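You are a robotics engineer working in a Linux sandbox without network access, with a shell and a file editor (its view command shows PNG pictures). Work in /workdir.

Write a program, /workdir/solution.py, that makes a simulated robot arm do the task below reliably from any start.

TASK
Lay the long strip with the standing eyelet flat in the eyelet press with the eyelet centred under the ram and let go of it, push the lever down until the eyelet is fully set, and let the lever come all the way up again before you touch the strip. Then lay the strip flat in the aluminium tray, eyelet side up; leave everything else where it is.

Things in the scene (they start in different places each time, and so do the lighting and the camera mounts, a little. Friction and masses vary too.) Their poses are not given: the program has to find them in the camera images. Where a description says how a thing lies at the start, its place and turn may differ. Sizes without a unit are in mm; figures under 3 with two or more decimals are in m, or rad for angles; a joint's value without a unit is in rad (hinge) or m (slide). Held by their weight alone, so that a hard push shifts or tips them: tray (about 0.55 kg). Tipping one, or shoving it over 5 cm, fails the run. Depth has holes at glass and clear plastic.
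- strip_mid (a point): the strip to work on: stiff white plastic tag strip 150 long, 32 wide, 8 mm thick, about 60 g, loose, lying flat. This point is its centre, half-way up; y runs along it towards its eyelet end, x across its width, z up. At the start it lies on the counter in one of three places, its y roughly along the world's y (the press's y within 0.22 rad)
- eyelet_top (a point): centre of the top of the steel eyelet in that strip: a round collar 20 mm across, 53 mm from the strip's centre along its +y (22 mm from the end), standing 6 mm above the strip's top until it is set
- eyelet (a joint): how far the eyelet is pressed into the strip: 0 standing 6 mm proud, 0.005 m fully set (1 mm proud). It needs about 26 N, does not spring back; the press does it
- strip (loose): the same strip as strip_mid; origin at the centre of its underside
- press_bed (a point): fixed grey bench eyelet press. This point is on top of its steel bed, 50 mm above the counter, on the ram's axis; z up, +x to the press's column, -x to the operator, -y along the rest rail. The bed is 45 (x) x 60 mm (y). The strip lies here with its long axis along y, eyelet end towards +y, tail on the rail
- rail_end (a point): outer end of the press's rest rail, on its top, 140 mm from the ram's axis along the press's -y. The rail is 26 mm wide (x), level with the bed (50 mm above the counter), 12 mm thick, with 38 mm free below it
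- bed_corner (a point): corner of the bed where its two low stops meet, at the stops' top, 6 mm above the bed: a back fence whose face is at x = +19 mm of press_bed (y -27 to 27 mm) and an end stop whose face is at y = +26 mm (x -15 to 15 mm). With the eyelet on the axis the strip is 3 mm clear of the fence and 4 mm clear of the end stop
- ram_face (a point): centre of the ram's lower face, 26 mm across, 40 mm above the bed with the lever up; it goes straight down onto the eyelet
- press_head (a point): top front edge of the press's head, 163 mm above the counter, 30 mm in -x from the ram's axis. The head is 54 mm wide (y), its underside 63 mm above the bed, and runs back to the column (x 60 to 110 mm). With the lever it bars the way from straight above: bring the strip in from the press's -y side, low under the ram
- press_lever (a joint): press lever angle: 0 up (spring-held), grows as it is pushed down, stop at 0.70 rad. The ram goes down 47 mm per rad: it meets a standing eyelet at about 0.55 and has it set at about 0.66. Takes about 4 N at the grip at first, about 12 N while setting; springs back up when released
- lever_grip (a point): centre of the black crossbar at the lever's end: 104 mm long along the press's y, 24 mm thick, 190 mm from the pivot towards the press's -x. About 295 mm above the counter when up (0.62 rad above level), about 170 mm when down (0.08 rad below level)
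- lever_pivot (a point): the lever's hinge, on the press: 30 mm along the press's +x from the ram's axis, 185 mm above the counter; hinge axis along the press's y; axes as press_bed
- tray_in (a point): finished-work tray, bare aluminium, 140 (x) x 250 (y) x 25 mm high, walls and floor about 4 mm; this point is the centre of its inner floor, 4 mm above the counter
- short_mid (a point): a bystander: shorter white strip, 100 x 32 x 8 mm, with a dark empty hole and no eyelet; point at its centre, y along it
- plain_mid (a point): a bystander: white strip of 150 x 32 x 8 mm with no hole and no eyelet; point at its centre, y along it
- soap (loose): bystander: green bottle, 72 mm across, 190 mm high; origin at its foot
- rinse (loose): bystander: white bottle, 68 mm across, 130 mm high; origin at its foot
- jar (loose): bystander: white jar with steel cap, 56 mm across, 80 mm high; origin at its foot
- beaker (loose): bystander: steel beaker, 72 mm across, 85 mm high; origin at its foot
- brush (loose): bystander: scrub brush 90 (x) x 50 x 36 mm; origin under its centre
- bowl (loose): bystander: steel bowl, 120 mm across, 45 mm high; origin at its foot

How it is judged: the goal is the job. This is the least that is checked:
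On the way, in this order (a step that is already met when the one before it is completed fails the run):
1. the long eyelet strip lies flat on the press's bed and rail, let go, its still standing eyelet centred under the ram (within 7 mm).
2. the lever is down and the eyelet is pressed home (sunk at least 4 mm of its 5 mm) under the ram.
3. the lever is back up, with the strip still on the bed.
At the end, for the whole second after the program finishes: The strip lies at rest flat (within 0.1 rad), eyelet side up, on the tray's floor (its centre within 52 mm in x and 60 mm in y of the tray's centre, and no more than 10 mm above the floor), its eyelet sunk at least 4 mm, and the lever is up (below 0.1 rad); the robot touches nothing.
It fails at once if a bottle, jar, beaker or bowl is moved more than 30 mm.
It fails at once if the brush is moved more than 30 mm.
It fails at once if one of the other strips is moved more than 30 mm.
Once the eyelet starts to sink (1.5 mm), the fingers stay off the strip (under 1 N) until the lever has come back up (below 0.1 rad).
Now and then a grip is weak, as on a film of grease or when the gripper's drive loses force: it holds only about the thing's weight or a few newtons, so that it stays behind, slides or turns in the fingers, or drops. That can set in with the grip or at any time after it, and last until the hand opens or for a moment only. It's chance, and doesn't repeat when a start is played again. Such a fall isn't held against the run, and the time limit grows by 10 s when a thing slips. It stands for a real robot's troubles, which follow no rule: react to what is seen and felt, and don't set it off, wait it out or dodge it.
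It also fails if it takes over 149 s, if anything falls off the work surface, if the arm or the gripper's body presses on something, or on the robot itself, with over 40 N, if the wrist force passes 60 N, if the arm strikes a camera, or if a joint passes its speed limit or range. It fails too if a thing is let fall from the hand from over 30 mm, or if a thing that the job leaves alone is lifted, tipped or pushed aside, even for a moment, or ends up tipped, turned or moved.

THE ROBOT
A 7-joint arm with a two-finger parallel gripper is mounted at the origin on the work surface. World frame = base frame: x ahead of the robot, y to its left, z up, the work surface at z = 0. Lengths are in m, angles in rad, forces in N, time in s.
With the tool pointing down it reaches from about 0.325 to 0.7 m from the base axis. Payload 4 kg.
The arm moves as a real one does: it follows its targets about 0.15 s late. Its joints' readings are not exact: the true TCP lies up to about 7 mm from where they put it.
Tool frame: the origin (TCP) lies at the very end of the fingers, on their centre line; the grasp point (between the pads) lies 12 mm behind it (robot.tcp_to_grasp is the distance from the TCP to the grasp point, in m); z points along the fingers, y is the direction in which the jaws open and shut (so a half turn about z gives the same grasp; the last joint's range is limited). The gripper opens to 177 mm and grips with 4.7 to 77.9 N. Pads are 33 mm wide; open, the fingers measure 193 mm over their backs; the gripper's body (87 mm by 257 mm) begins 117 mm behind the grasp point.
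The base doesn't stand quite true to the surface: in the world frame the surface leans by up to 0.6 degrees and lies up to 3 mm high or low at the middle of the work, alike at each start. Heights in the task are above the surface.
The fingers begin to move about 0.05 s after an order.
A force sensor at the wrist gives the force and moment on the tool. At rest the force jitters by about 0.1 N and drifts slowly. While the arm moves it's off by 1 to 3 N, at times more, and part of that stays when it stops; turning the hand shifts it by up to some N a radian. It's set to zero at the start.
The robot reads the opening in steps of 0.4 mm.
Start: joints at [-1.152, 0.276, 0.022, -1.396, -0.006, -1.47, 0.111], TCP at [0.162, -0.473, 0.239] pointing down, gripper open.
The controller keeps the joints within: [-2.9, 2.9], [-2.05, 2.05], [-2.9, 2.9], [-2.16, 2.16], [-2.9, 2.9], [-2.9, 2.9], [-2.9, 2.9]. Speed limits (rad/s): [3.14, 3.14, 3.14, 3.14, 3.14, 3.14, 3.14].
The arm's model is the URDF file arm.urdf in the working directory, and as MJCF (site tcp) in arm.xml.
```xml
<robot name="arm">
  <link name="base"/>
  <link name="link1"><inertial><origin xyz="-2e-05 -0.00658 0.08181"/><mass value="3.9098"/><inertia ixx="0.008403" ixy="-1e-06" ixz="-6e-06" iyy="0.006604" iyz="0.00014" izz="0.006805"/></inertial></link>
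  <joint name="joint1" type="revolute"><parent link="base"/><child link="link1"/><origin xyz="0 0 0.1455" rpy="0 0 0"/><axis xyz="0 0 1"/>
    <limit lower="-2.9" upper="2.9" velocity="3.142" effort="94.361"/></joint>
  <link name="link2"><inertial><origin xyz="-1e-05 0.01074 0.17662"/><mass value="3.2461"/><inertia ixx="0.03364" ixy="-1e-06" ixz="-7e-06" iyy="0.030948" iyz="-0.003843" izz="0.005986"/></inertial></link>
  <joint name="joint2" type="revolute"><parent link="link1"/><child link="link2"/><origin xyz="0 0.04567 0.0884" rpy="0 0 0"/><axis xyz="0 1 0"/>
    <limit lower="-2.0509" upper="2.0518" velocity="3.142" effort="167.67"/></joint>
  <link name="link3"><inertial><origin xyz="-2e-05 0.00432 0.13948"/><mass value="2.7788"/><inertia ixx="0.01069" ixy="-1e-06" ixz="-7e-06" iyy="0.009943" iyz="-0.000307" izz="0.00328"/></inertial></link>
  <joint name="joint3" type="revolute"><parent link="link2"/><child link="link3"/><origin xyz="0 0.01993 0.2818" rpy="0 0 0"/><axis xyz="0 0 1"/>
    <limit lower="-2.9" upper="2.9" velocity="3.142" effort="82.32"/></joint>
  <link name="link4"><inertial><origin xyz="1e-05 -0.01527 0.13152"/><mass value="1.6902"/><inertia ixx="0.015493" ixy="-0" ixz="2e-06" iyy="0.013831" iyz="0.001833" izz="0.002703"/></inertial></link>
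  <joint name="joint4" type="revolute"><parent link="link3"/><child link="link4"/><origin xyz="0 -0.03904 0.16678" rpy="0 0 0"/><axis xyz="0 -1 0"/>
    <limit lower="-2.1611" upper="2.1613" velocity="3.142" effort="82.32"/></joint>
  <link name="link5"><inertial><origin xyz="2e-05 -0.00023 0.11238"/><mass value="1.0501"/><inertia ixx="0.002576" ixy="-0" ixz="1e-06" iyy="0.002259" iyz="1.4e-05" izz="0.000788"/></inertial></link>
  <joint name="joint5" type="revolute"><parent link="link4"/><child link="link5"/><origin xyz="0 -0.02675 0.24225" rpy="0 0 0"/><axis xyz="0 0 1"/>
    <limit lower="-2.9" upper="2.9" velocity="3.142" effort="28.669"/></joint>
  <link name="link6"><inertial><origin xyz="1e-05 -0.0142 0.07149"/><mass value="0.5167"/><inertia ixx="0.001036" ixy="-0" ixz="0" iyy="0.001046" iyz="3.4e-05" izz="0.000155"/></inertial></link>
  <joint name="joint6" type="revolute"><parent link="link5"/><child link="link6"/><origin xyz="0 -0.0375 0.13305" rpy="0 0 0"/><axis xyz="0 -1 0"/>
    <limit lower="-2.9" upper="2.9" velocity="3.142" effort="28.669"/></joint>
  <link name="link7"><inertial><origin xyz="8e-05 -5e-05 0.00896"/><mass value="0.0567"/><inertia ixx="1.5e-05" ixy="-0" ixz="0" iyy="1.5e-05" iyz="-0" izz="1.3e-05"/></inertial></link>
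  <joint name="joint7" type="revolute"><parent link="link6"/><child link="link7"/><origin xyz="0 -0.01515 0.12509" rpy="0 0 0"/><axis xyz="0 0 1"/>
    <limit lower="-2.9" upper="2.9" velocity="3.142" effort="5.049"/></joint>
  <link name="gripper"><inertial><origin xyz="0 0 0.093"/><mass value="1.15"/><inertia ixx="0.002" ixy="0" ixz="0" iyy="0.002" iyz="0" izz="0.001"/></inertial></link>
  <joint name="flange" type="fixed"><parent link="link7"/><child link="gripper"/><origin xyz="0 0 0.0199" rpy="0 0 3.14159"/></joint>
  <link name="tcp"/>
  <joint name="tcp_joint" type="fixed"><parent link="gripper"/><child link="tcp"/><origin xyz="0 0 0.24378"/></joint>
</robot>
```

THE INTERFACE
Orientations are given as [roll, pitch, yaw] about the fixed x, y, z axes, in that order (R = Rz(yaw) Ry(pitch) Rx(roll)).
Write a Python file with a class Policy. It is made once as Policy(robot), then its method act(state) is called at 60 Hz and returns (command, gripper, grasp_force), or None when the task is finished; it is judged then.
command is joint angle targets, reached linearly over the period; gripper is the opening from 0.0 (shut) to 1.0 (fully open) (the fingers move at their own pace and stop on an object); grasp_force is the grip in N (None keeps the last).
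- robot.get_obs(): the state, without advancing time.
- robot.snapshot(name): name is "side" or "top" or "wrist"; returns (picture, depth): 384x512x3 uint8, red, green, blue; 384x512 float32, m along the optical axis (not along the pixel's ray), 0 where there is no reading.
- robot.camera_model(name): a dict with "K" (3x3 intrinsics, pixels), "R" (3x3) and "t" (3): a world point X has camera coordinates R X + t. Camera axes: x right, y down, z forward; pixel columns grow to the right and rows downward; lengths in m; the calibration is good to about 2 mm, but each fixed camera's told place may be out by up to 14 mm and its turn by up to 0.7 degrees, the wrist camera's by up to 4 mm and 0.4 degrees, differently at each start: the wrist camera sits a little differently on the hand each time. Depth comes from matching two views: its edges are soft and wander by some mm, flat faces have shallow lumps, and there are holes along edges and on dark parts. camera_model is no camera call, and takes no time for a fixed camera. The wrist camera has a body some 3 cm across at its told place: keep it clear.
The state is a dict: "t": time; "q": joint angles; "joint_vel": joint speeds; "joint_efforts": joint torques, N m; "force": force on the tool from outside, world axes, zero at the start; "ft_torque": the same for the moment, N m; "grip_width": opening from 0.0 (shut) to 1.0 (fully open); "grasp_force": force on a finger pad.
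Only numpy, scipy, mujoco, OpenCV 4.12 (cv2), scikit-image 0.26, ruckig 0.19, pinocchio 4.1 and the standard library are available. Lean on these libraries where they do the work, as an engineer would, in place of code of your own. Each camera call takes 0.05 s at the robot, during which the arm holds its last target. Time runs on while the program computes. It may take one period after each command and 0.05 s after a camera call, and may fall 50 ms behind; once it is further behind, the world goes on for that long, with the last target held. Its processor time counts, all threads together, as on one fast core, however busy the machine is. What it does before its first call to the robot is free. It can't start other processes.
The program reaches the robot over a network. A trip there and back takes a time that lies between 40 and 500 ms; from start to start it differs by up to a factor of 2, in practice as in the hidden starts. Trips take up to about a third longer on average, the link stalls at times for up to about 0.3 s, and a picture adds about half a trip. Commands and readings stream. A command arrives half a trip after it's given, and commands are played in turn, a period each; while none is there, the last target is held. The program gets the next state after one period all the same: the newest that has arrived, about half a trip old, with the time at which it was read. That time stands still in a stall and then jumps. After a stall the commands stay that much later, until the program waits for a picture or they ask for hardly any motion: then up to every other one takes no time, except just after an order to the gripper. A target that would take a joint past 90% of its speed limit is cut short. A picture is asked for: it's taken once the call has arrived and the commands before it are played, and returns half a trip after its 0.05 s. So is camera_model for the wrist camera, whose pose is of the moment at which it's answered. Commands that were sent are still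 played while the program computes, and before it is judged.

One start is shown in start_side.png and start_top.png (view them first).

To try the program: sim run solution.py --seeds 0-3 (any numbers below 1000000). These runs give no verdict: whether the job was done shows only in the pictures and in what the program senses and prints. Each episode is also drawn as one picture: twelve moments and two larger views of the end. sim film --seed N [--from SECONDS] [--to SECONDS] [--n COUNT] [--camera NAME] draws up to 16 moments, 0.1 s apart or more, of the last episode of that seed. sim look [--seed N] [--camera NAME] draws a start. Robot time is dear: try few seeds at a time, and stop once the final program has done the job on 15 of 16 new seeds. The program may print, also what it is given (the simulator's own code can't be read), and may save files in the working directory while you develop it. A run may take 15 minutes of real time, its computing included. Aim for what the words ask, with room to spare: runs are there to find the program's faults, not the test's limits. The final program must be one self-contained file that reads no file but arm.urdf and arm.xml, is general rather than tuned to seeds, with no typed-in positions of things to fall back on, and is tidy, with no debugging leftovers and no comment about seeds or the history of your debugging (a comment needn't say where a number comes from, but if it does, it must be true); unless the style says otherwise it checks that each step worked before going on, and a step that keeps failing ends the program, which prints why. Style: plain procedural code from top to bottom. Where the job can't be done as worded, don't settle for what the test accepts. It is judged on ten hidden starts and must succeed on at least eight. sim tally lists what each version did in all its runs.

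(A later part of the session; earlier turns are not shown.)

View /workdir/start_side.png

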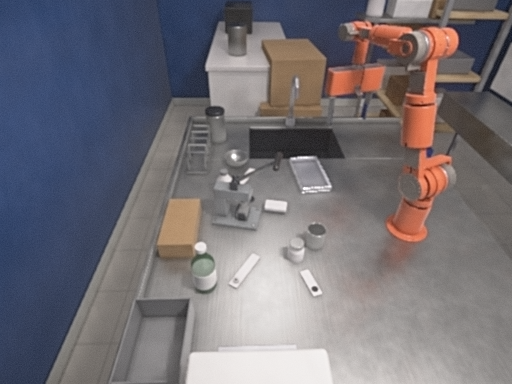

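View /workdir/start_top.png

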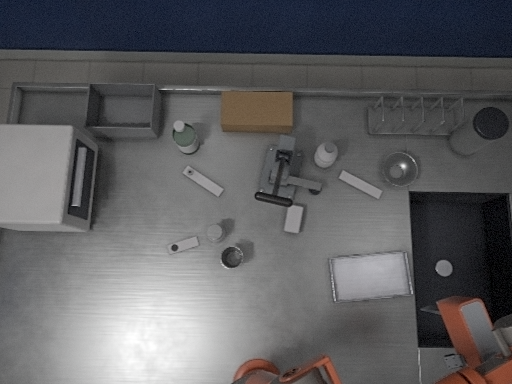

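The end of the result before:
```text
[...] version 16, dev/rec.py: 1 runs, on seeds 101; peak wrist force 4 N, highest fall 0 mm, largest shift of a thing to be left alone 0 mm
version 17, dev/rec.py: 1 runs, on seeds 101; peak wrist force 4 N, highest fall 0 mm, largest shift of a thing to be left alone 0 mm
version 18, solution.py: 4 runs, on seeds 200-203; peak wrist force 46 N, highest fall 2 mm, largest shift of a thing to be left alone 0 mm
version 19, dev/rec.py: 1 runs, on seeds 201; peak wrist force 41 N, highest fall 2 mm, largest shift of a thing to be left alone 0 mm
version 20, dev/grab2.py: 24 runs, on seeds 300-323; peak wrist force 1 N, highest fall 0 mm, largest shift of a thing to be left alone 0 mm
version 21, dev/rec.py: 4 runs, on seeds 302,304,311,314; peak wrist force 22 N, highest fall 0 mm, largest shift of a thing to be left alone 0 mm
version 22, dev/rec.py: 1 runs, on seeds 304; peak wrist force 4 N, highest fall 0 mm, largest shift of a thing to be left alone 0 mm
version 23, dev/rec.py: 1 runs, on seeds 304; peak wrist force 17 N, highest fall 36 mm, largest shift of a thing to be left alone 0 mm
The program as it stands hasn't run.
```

```bash
cd /workdir && python3 - <<'E'
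import ast,re,collections
src=open('solution.py').read()
t=ast.parse(src)
names=[]
for n in t.body:
    if isinstance(n,(ast.FunctionDef,ast.ClassDef)): names.append(n.name)
    elif isinstance(n,ast.Assign):
        for x in ast.walk(n.targets[0]):
            if isinstance(x,ast.Name): names.append(x.id)
    elif isinstance(n,(ast.Import,ast.ImportFrom)):
        names+= [a.asname or a.name for a in n.names]
c=collections.Counter(x.id for x in ast.walk(t) if isinstance(x,ast.Name) and isinstance(x.ctx,ast.Load))
print([n for n in names if c[n]==0])
E
md5sum solution.py; time sim run solution.py --seeds 400-403
```

```text
['Policy']
0227d511fd84734238d73a737b2a92f9  solution.py
seed 400: ran (88.11 s, 1.93 s of it while the program computed)
  peaks (forces smoothed over 0.04 s; joint_speed as a share of its limit): {'wrist_N': 17.72, 'joint_speed': 0.56}
  printed:
    the eyelet lies 0.7 mm from the ram's axis
    poor grip: 32 mm, 10 N
    the eyelet stands 0.9 mm proud
    done: the strip lies in the tray with its eyelet set
seed 401: ran (98.02 s, 1.94 s of it while the program computed)
  peaks (forces smoothed over 0.04 s; joint_speed as a share of its limit): {'wrist_N': 19.34, 'joint_speed': 0.56}
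  printed:
    poor grip: 32 mm, 1 N
    the eyelet lies 1.7 mm from the ram's axis
    the eyelet stands 1.0 mm proud
    done: the strip lies in the tray with its eyelet set
seed 402: ran (93.72 s, 1.86 s of it while the program computed)
  peaks (forces smoothed over 0.04 s; joint_speed as a share of its limit): {'wrist_N': 17.75, 'joint_speed': 0.57}
  printed:
    the eyelet lies 0.5 mm from the ram's axis
    the eyelet stands 0.9 mm proud
    done: the strip lies in the tray with its eyelet set
seed 403: ran (93.71 s, 1.99 s of it while the program computed)
  peaks (forces smoothed over 0.04 s; joint_speed as a share of its limit): {'wrist_N': 19.94, 'joint_speed': 0.56}
  printed:
    the eyelet lies 0.2 mm from the ram's axis
    the eyelet stands 1.0 mm proud
    done: the strip lies in the tray with its eyelet set
seed 400 drawn, picture: /workdir/pics/film_73_400.png
seed 401 drawn, picture: /workdir/pics/film_73_401.png
seed 402 drawn, picture: /workdir/pics/film_73_402.png
seed 403 drawn, picture: /workdir/pics/film_73_403.png
4 run

real	1m55.177s
user	0m0.035s
sys	0m0.004s
```

View /workdir/pics/film_73_400.png

View /workdir/pics/film_73_401.png

View /workdir/pics/film_73_402.png

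View /workdir/pics/film_73_403.png

```bash
cd /workdir && sim tally | tail -3
```

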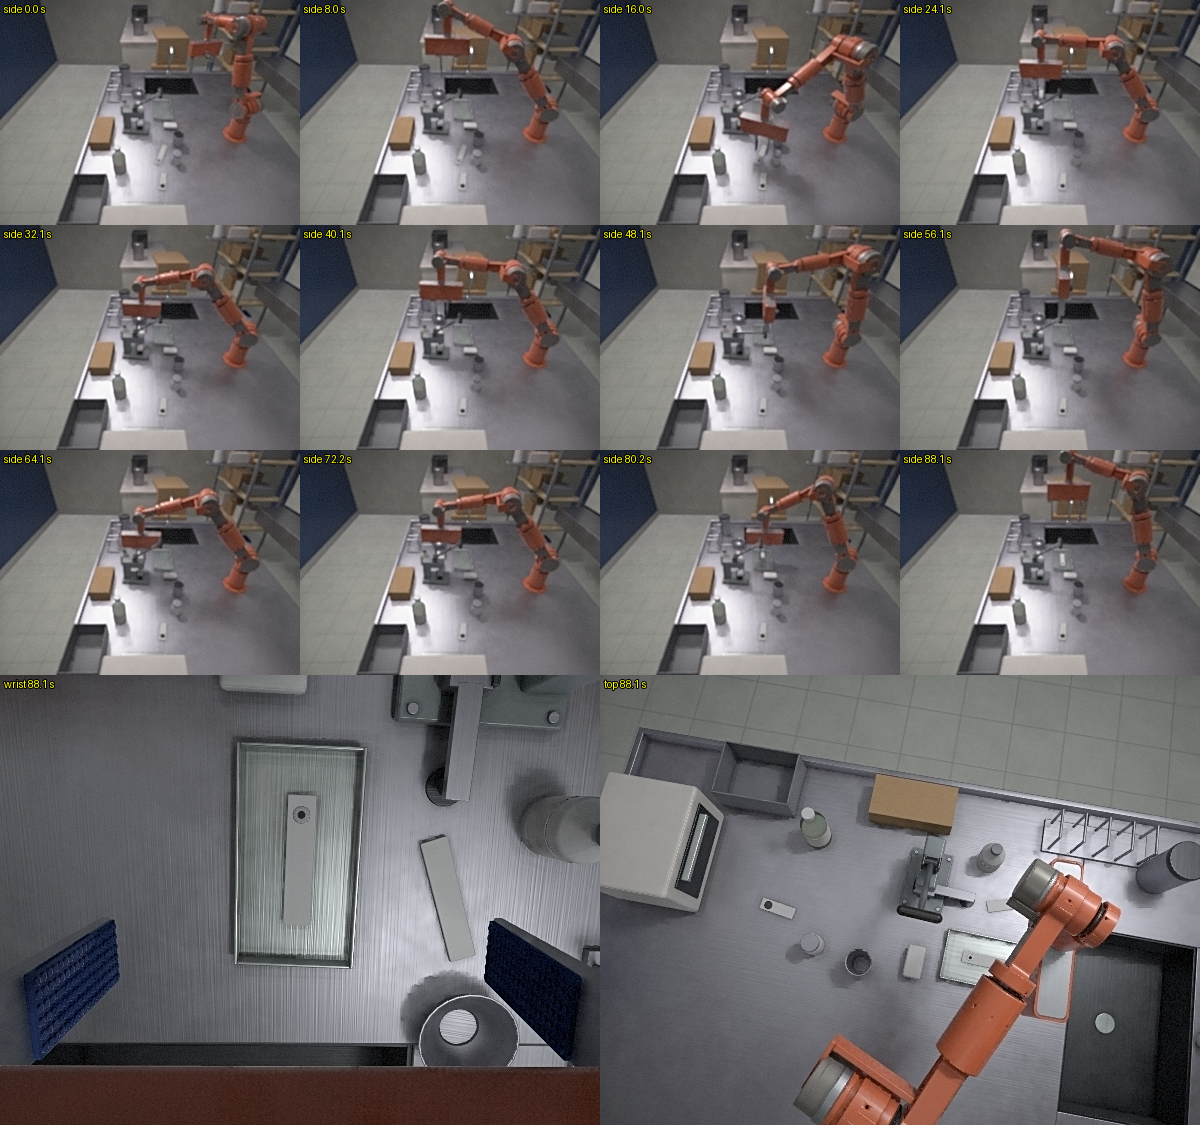

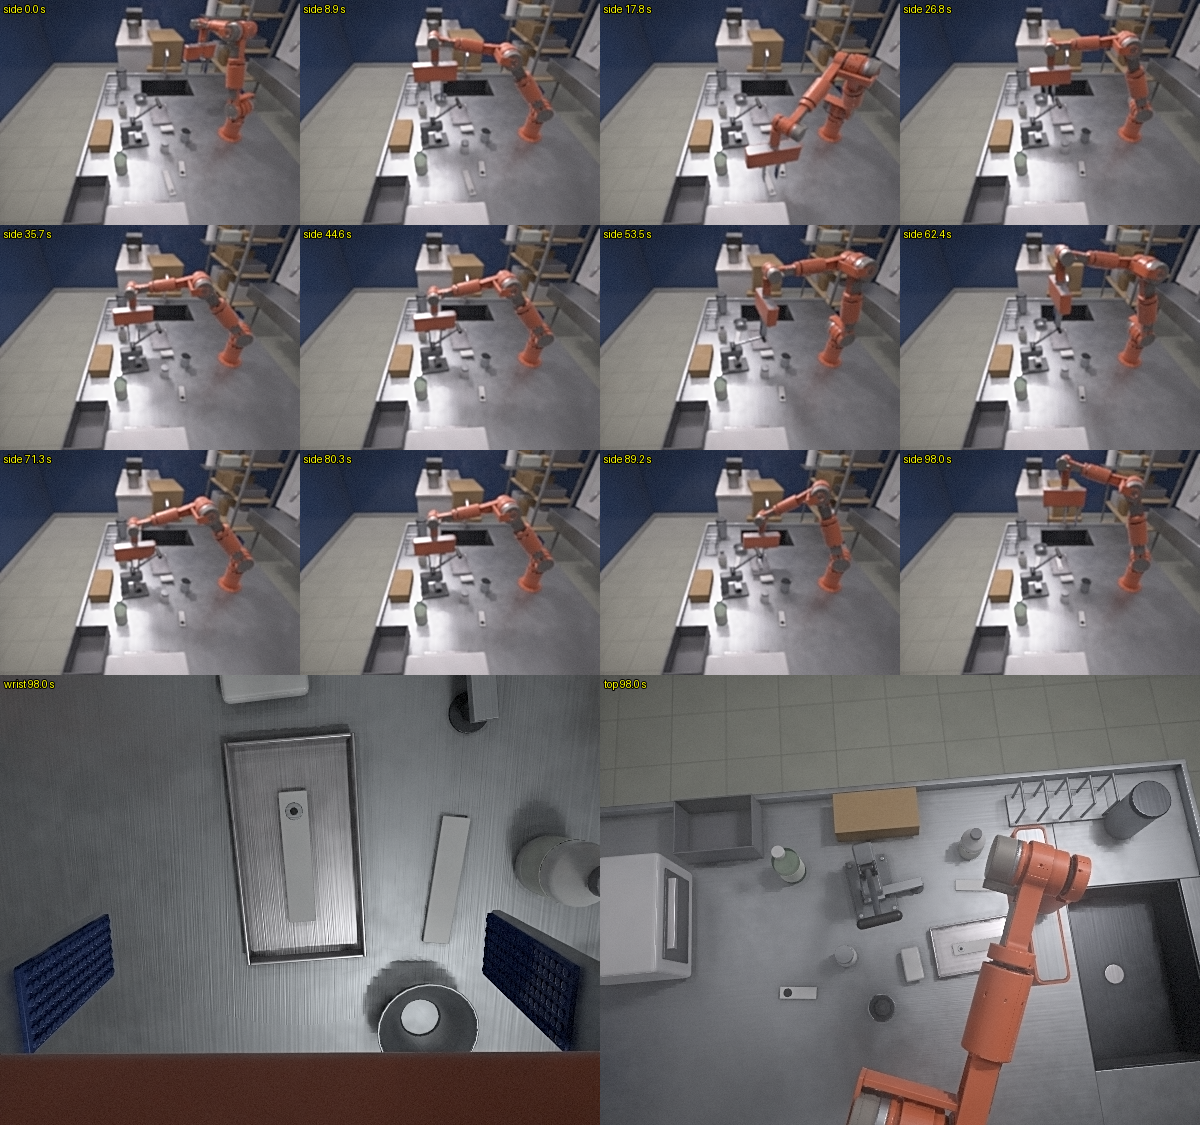

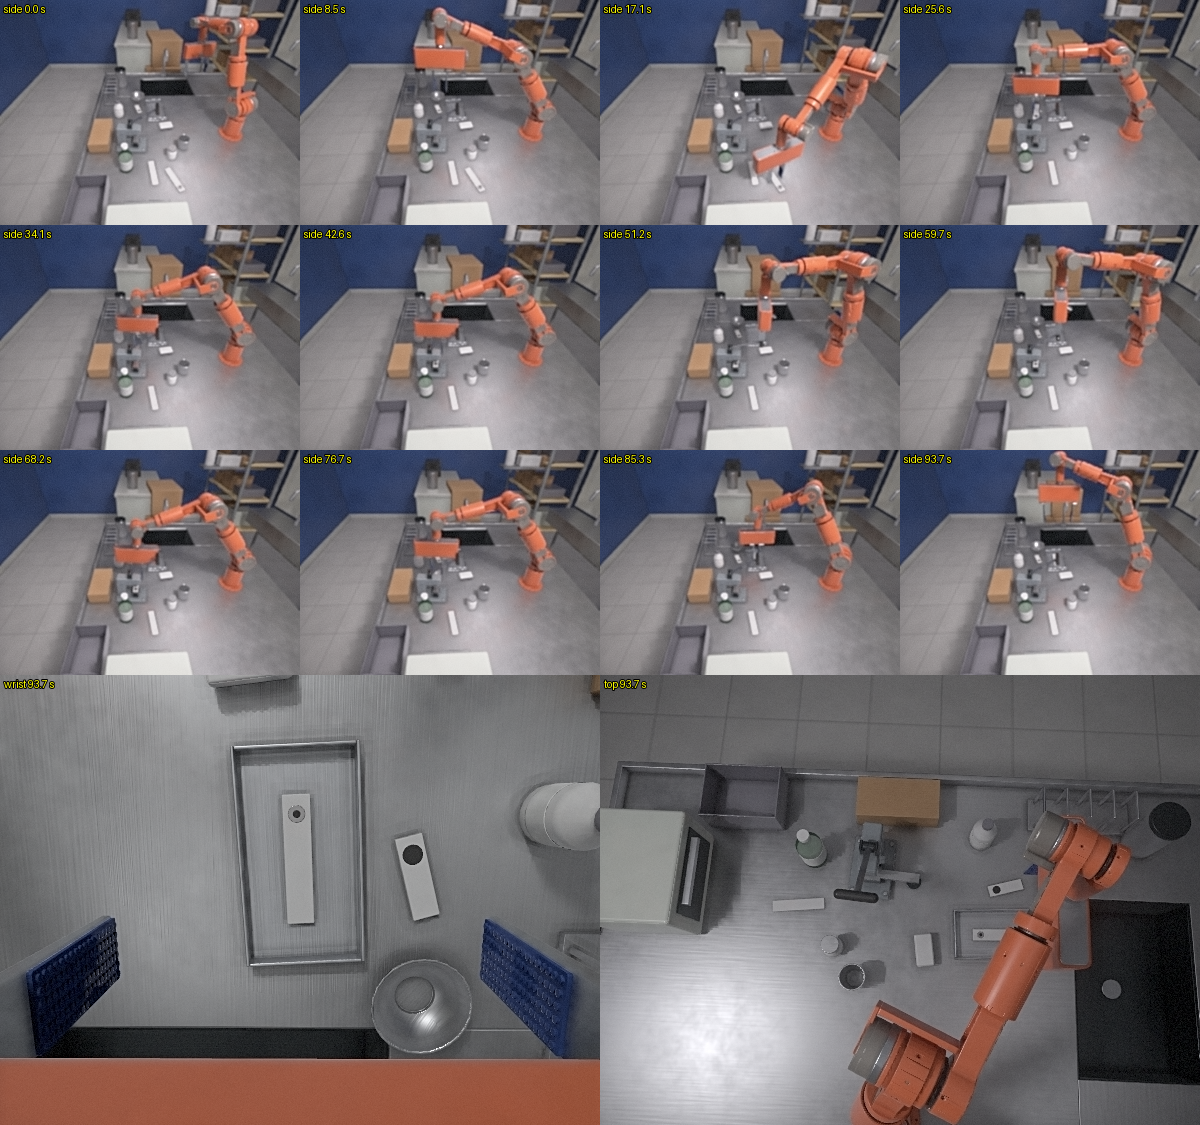

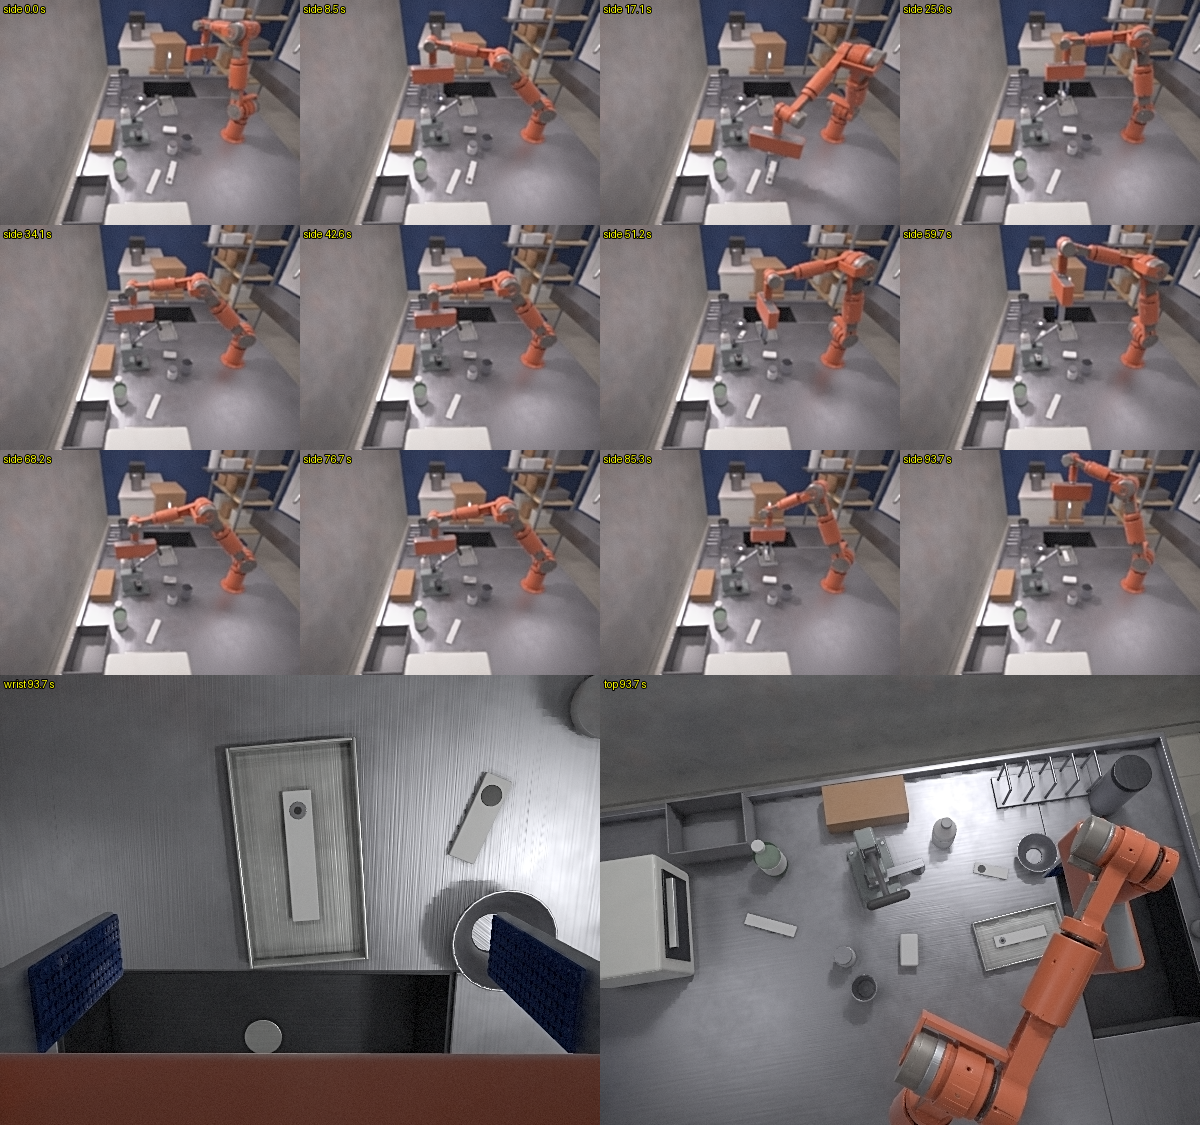

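```text
version 22, dev/rec.py: 1 runs, on seeds 304; peak wrist force 4 N, highest fall 0 mm, largest shift of a thing to be left alone 0 mm
version 23, dev/rec.py: 1 runs, on seeds 304; peak wrist force 17 N, highest fall 36 mm, largest shift of a thing to be left alone 0 mm
version 24, solution.py as it stands: 4 runs, on seeds 400-403; peak wrist force 20 N, highest fall 0 mm, largest shift of a thing to be left alone 0 mm
```

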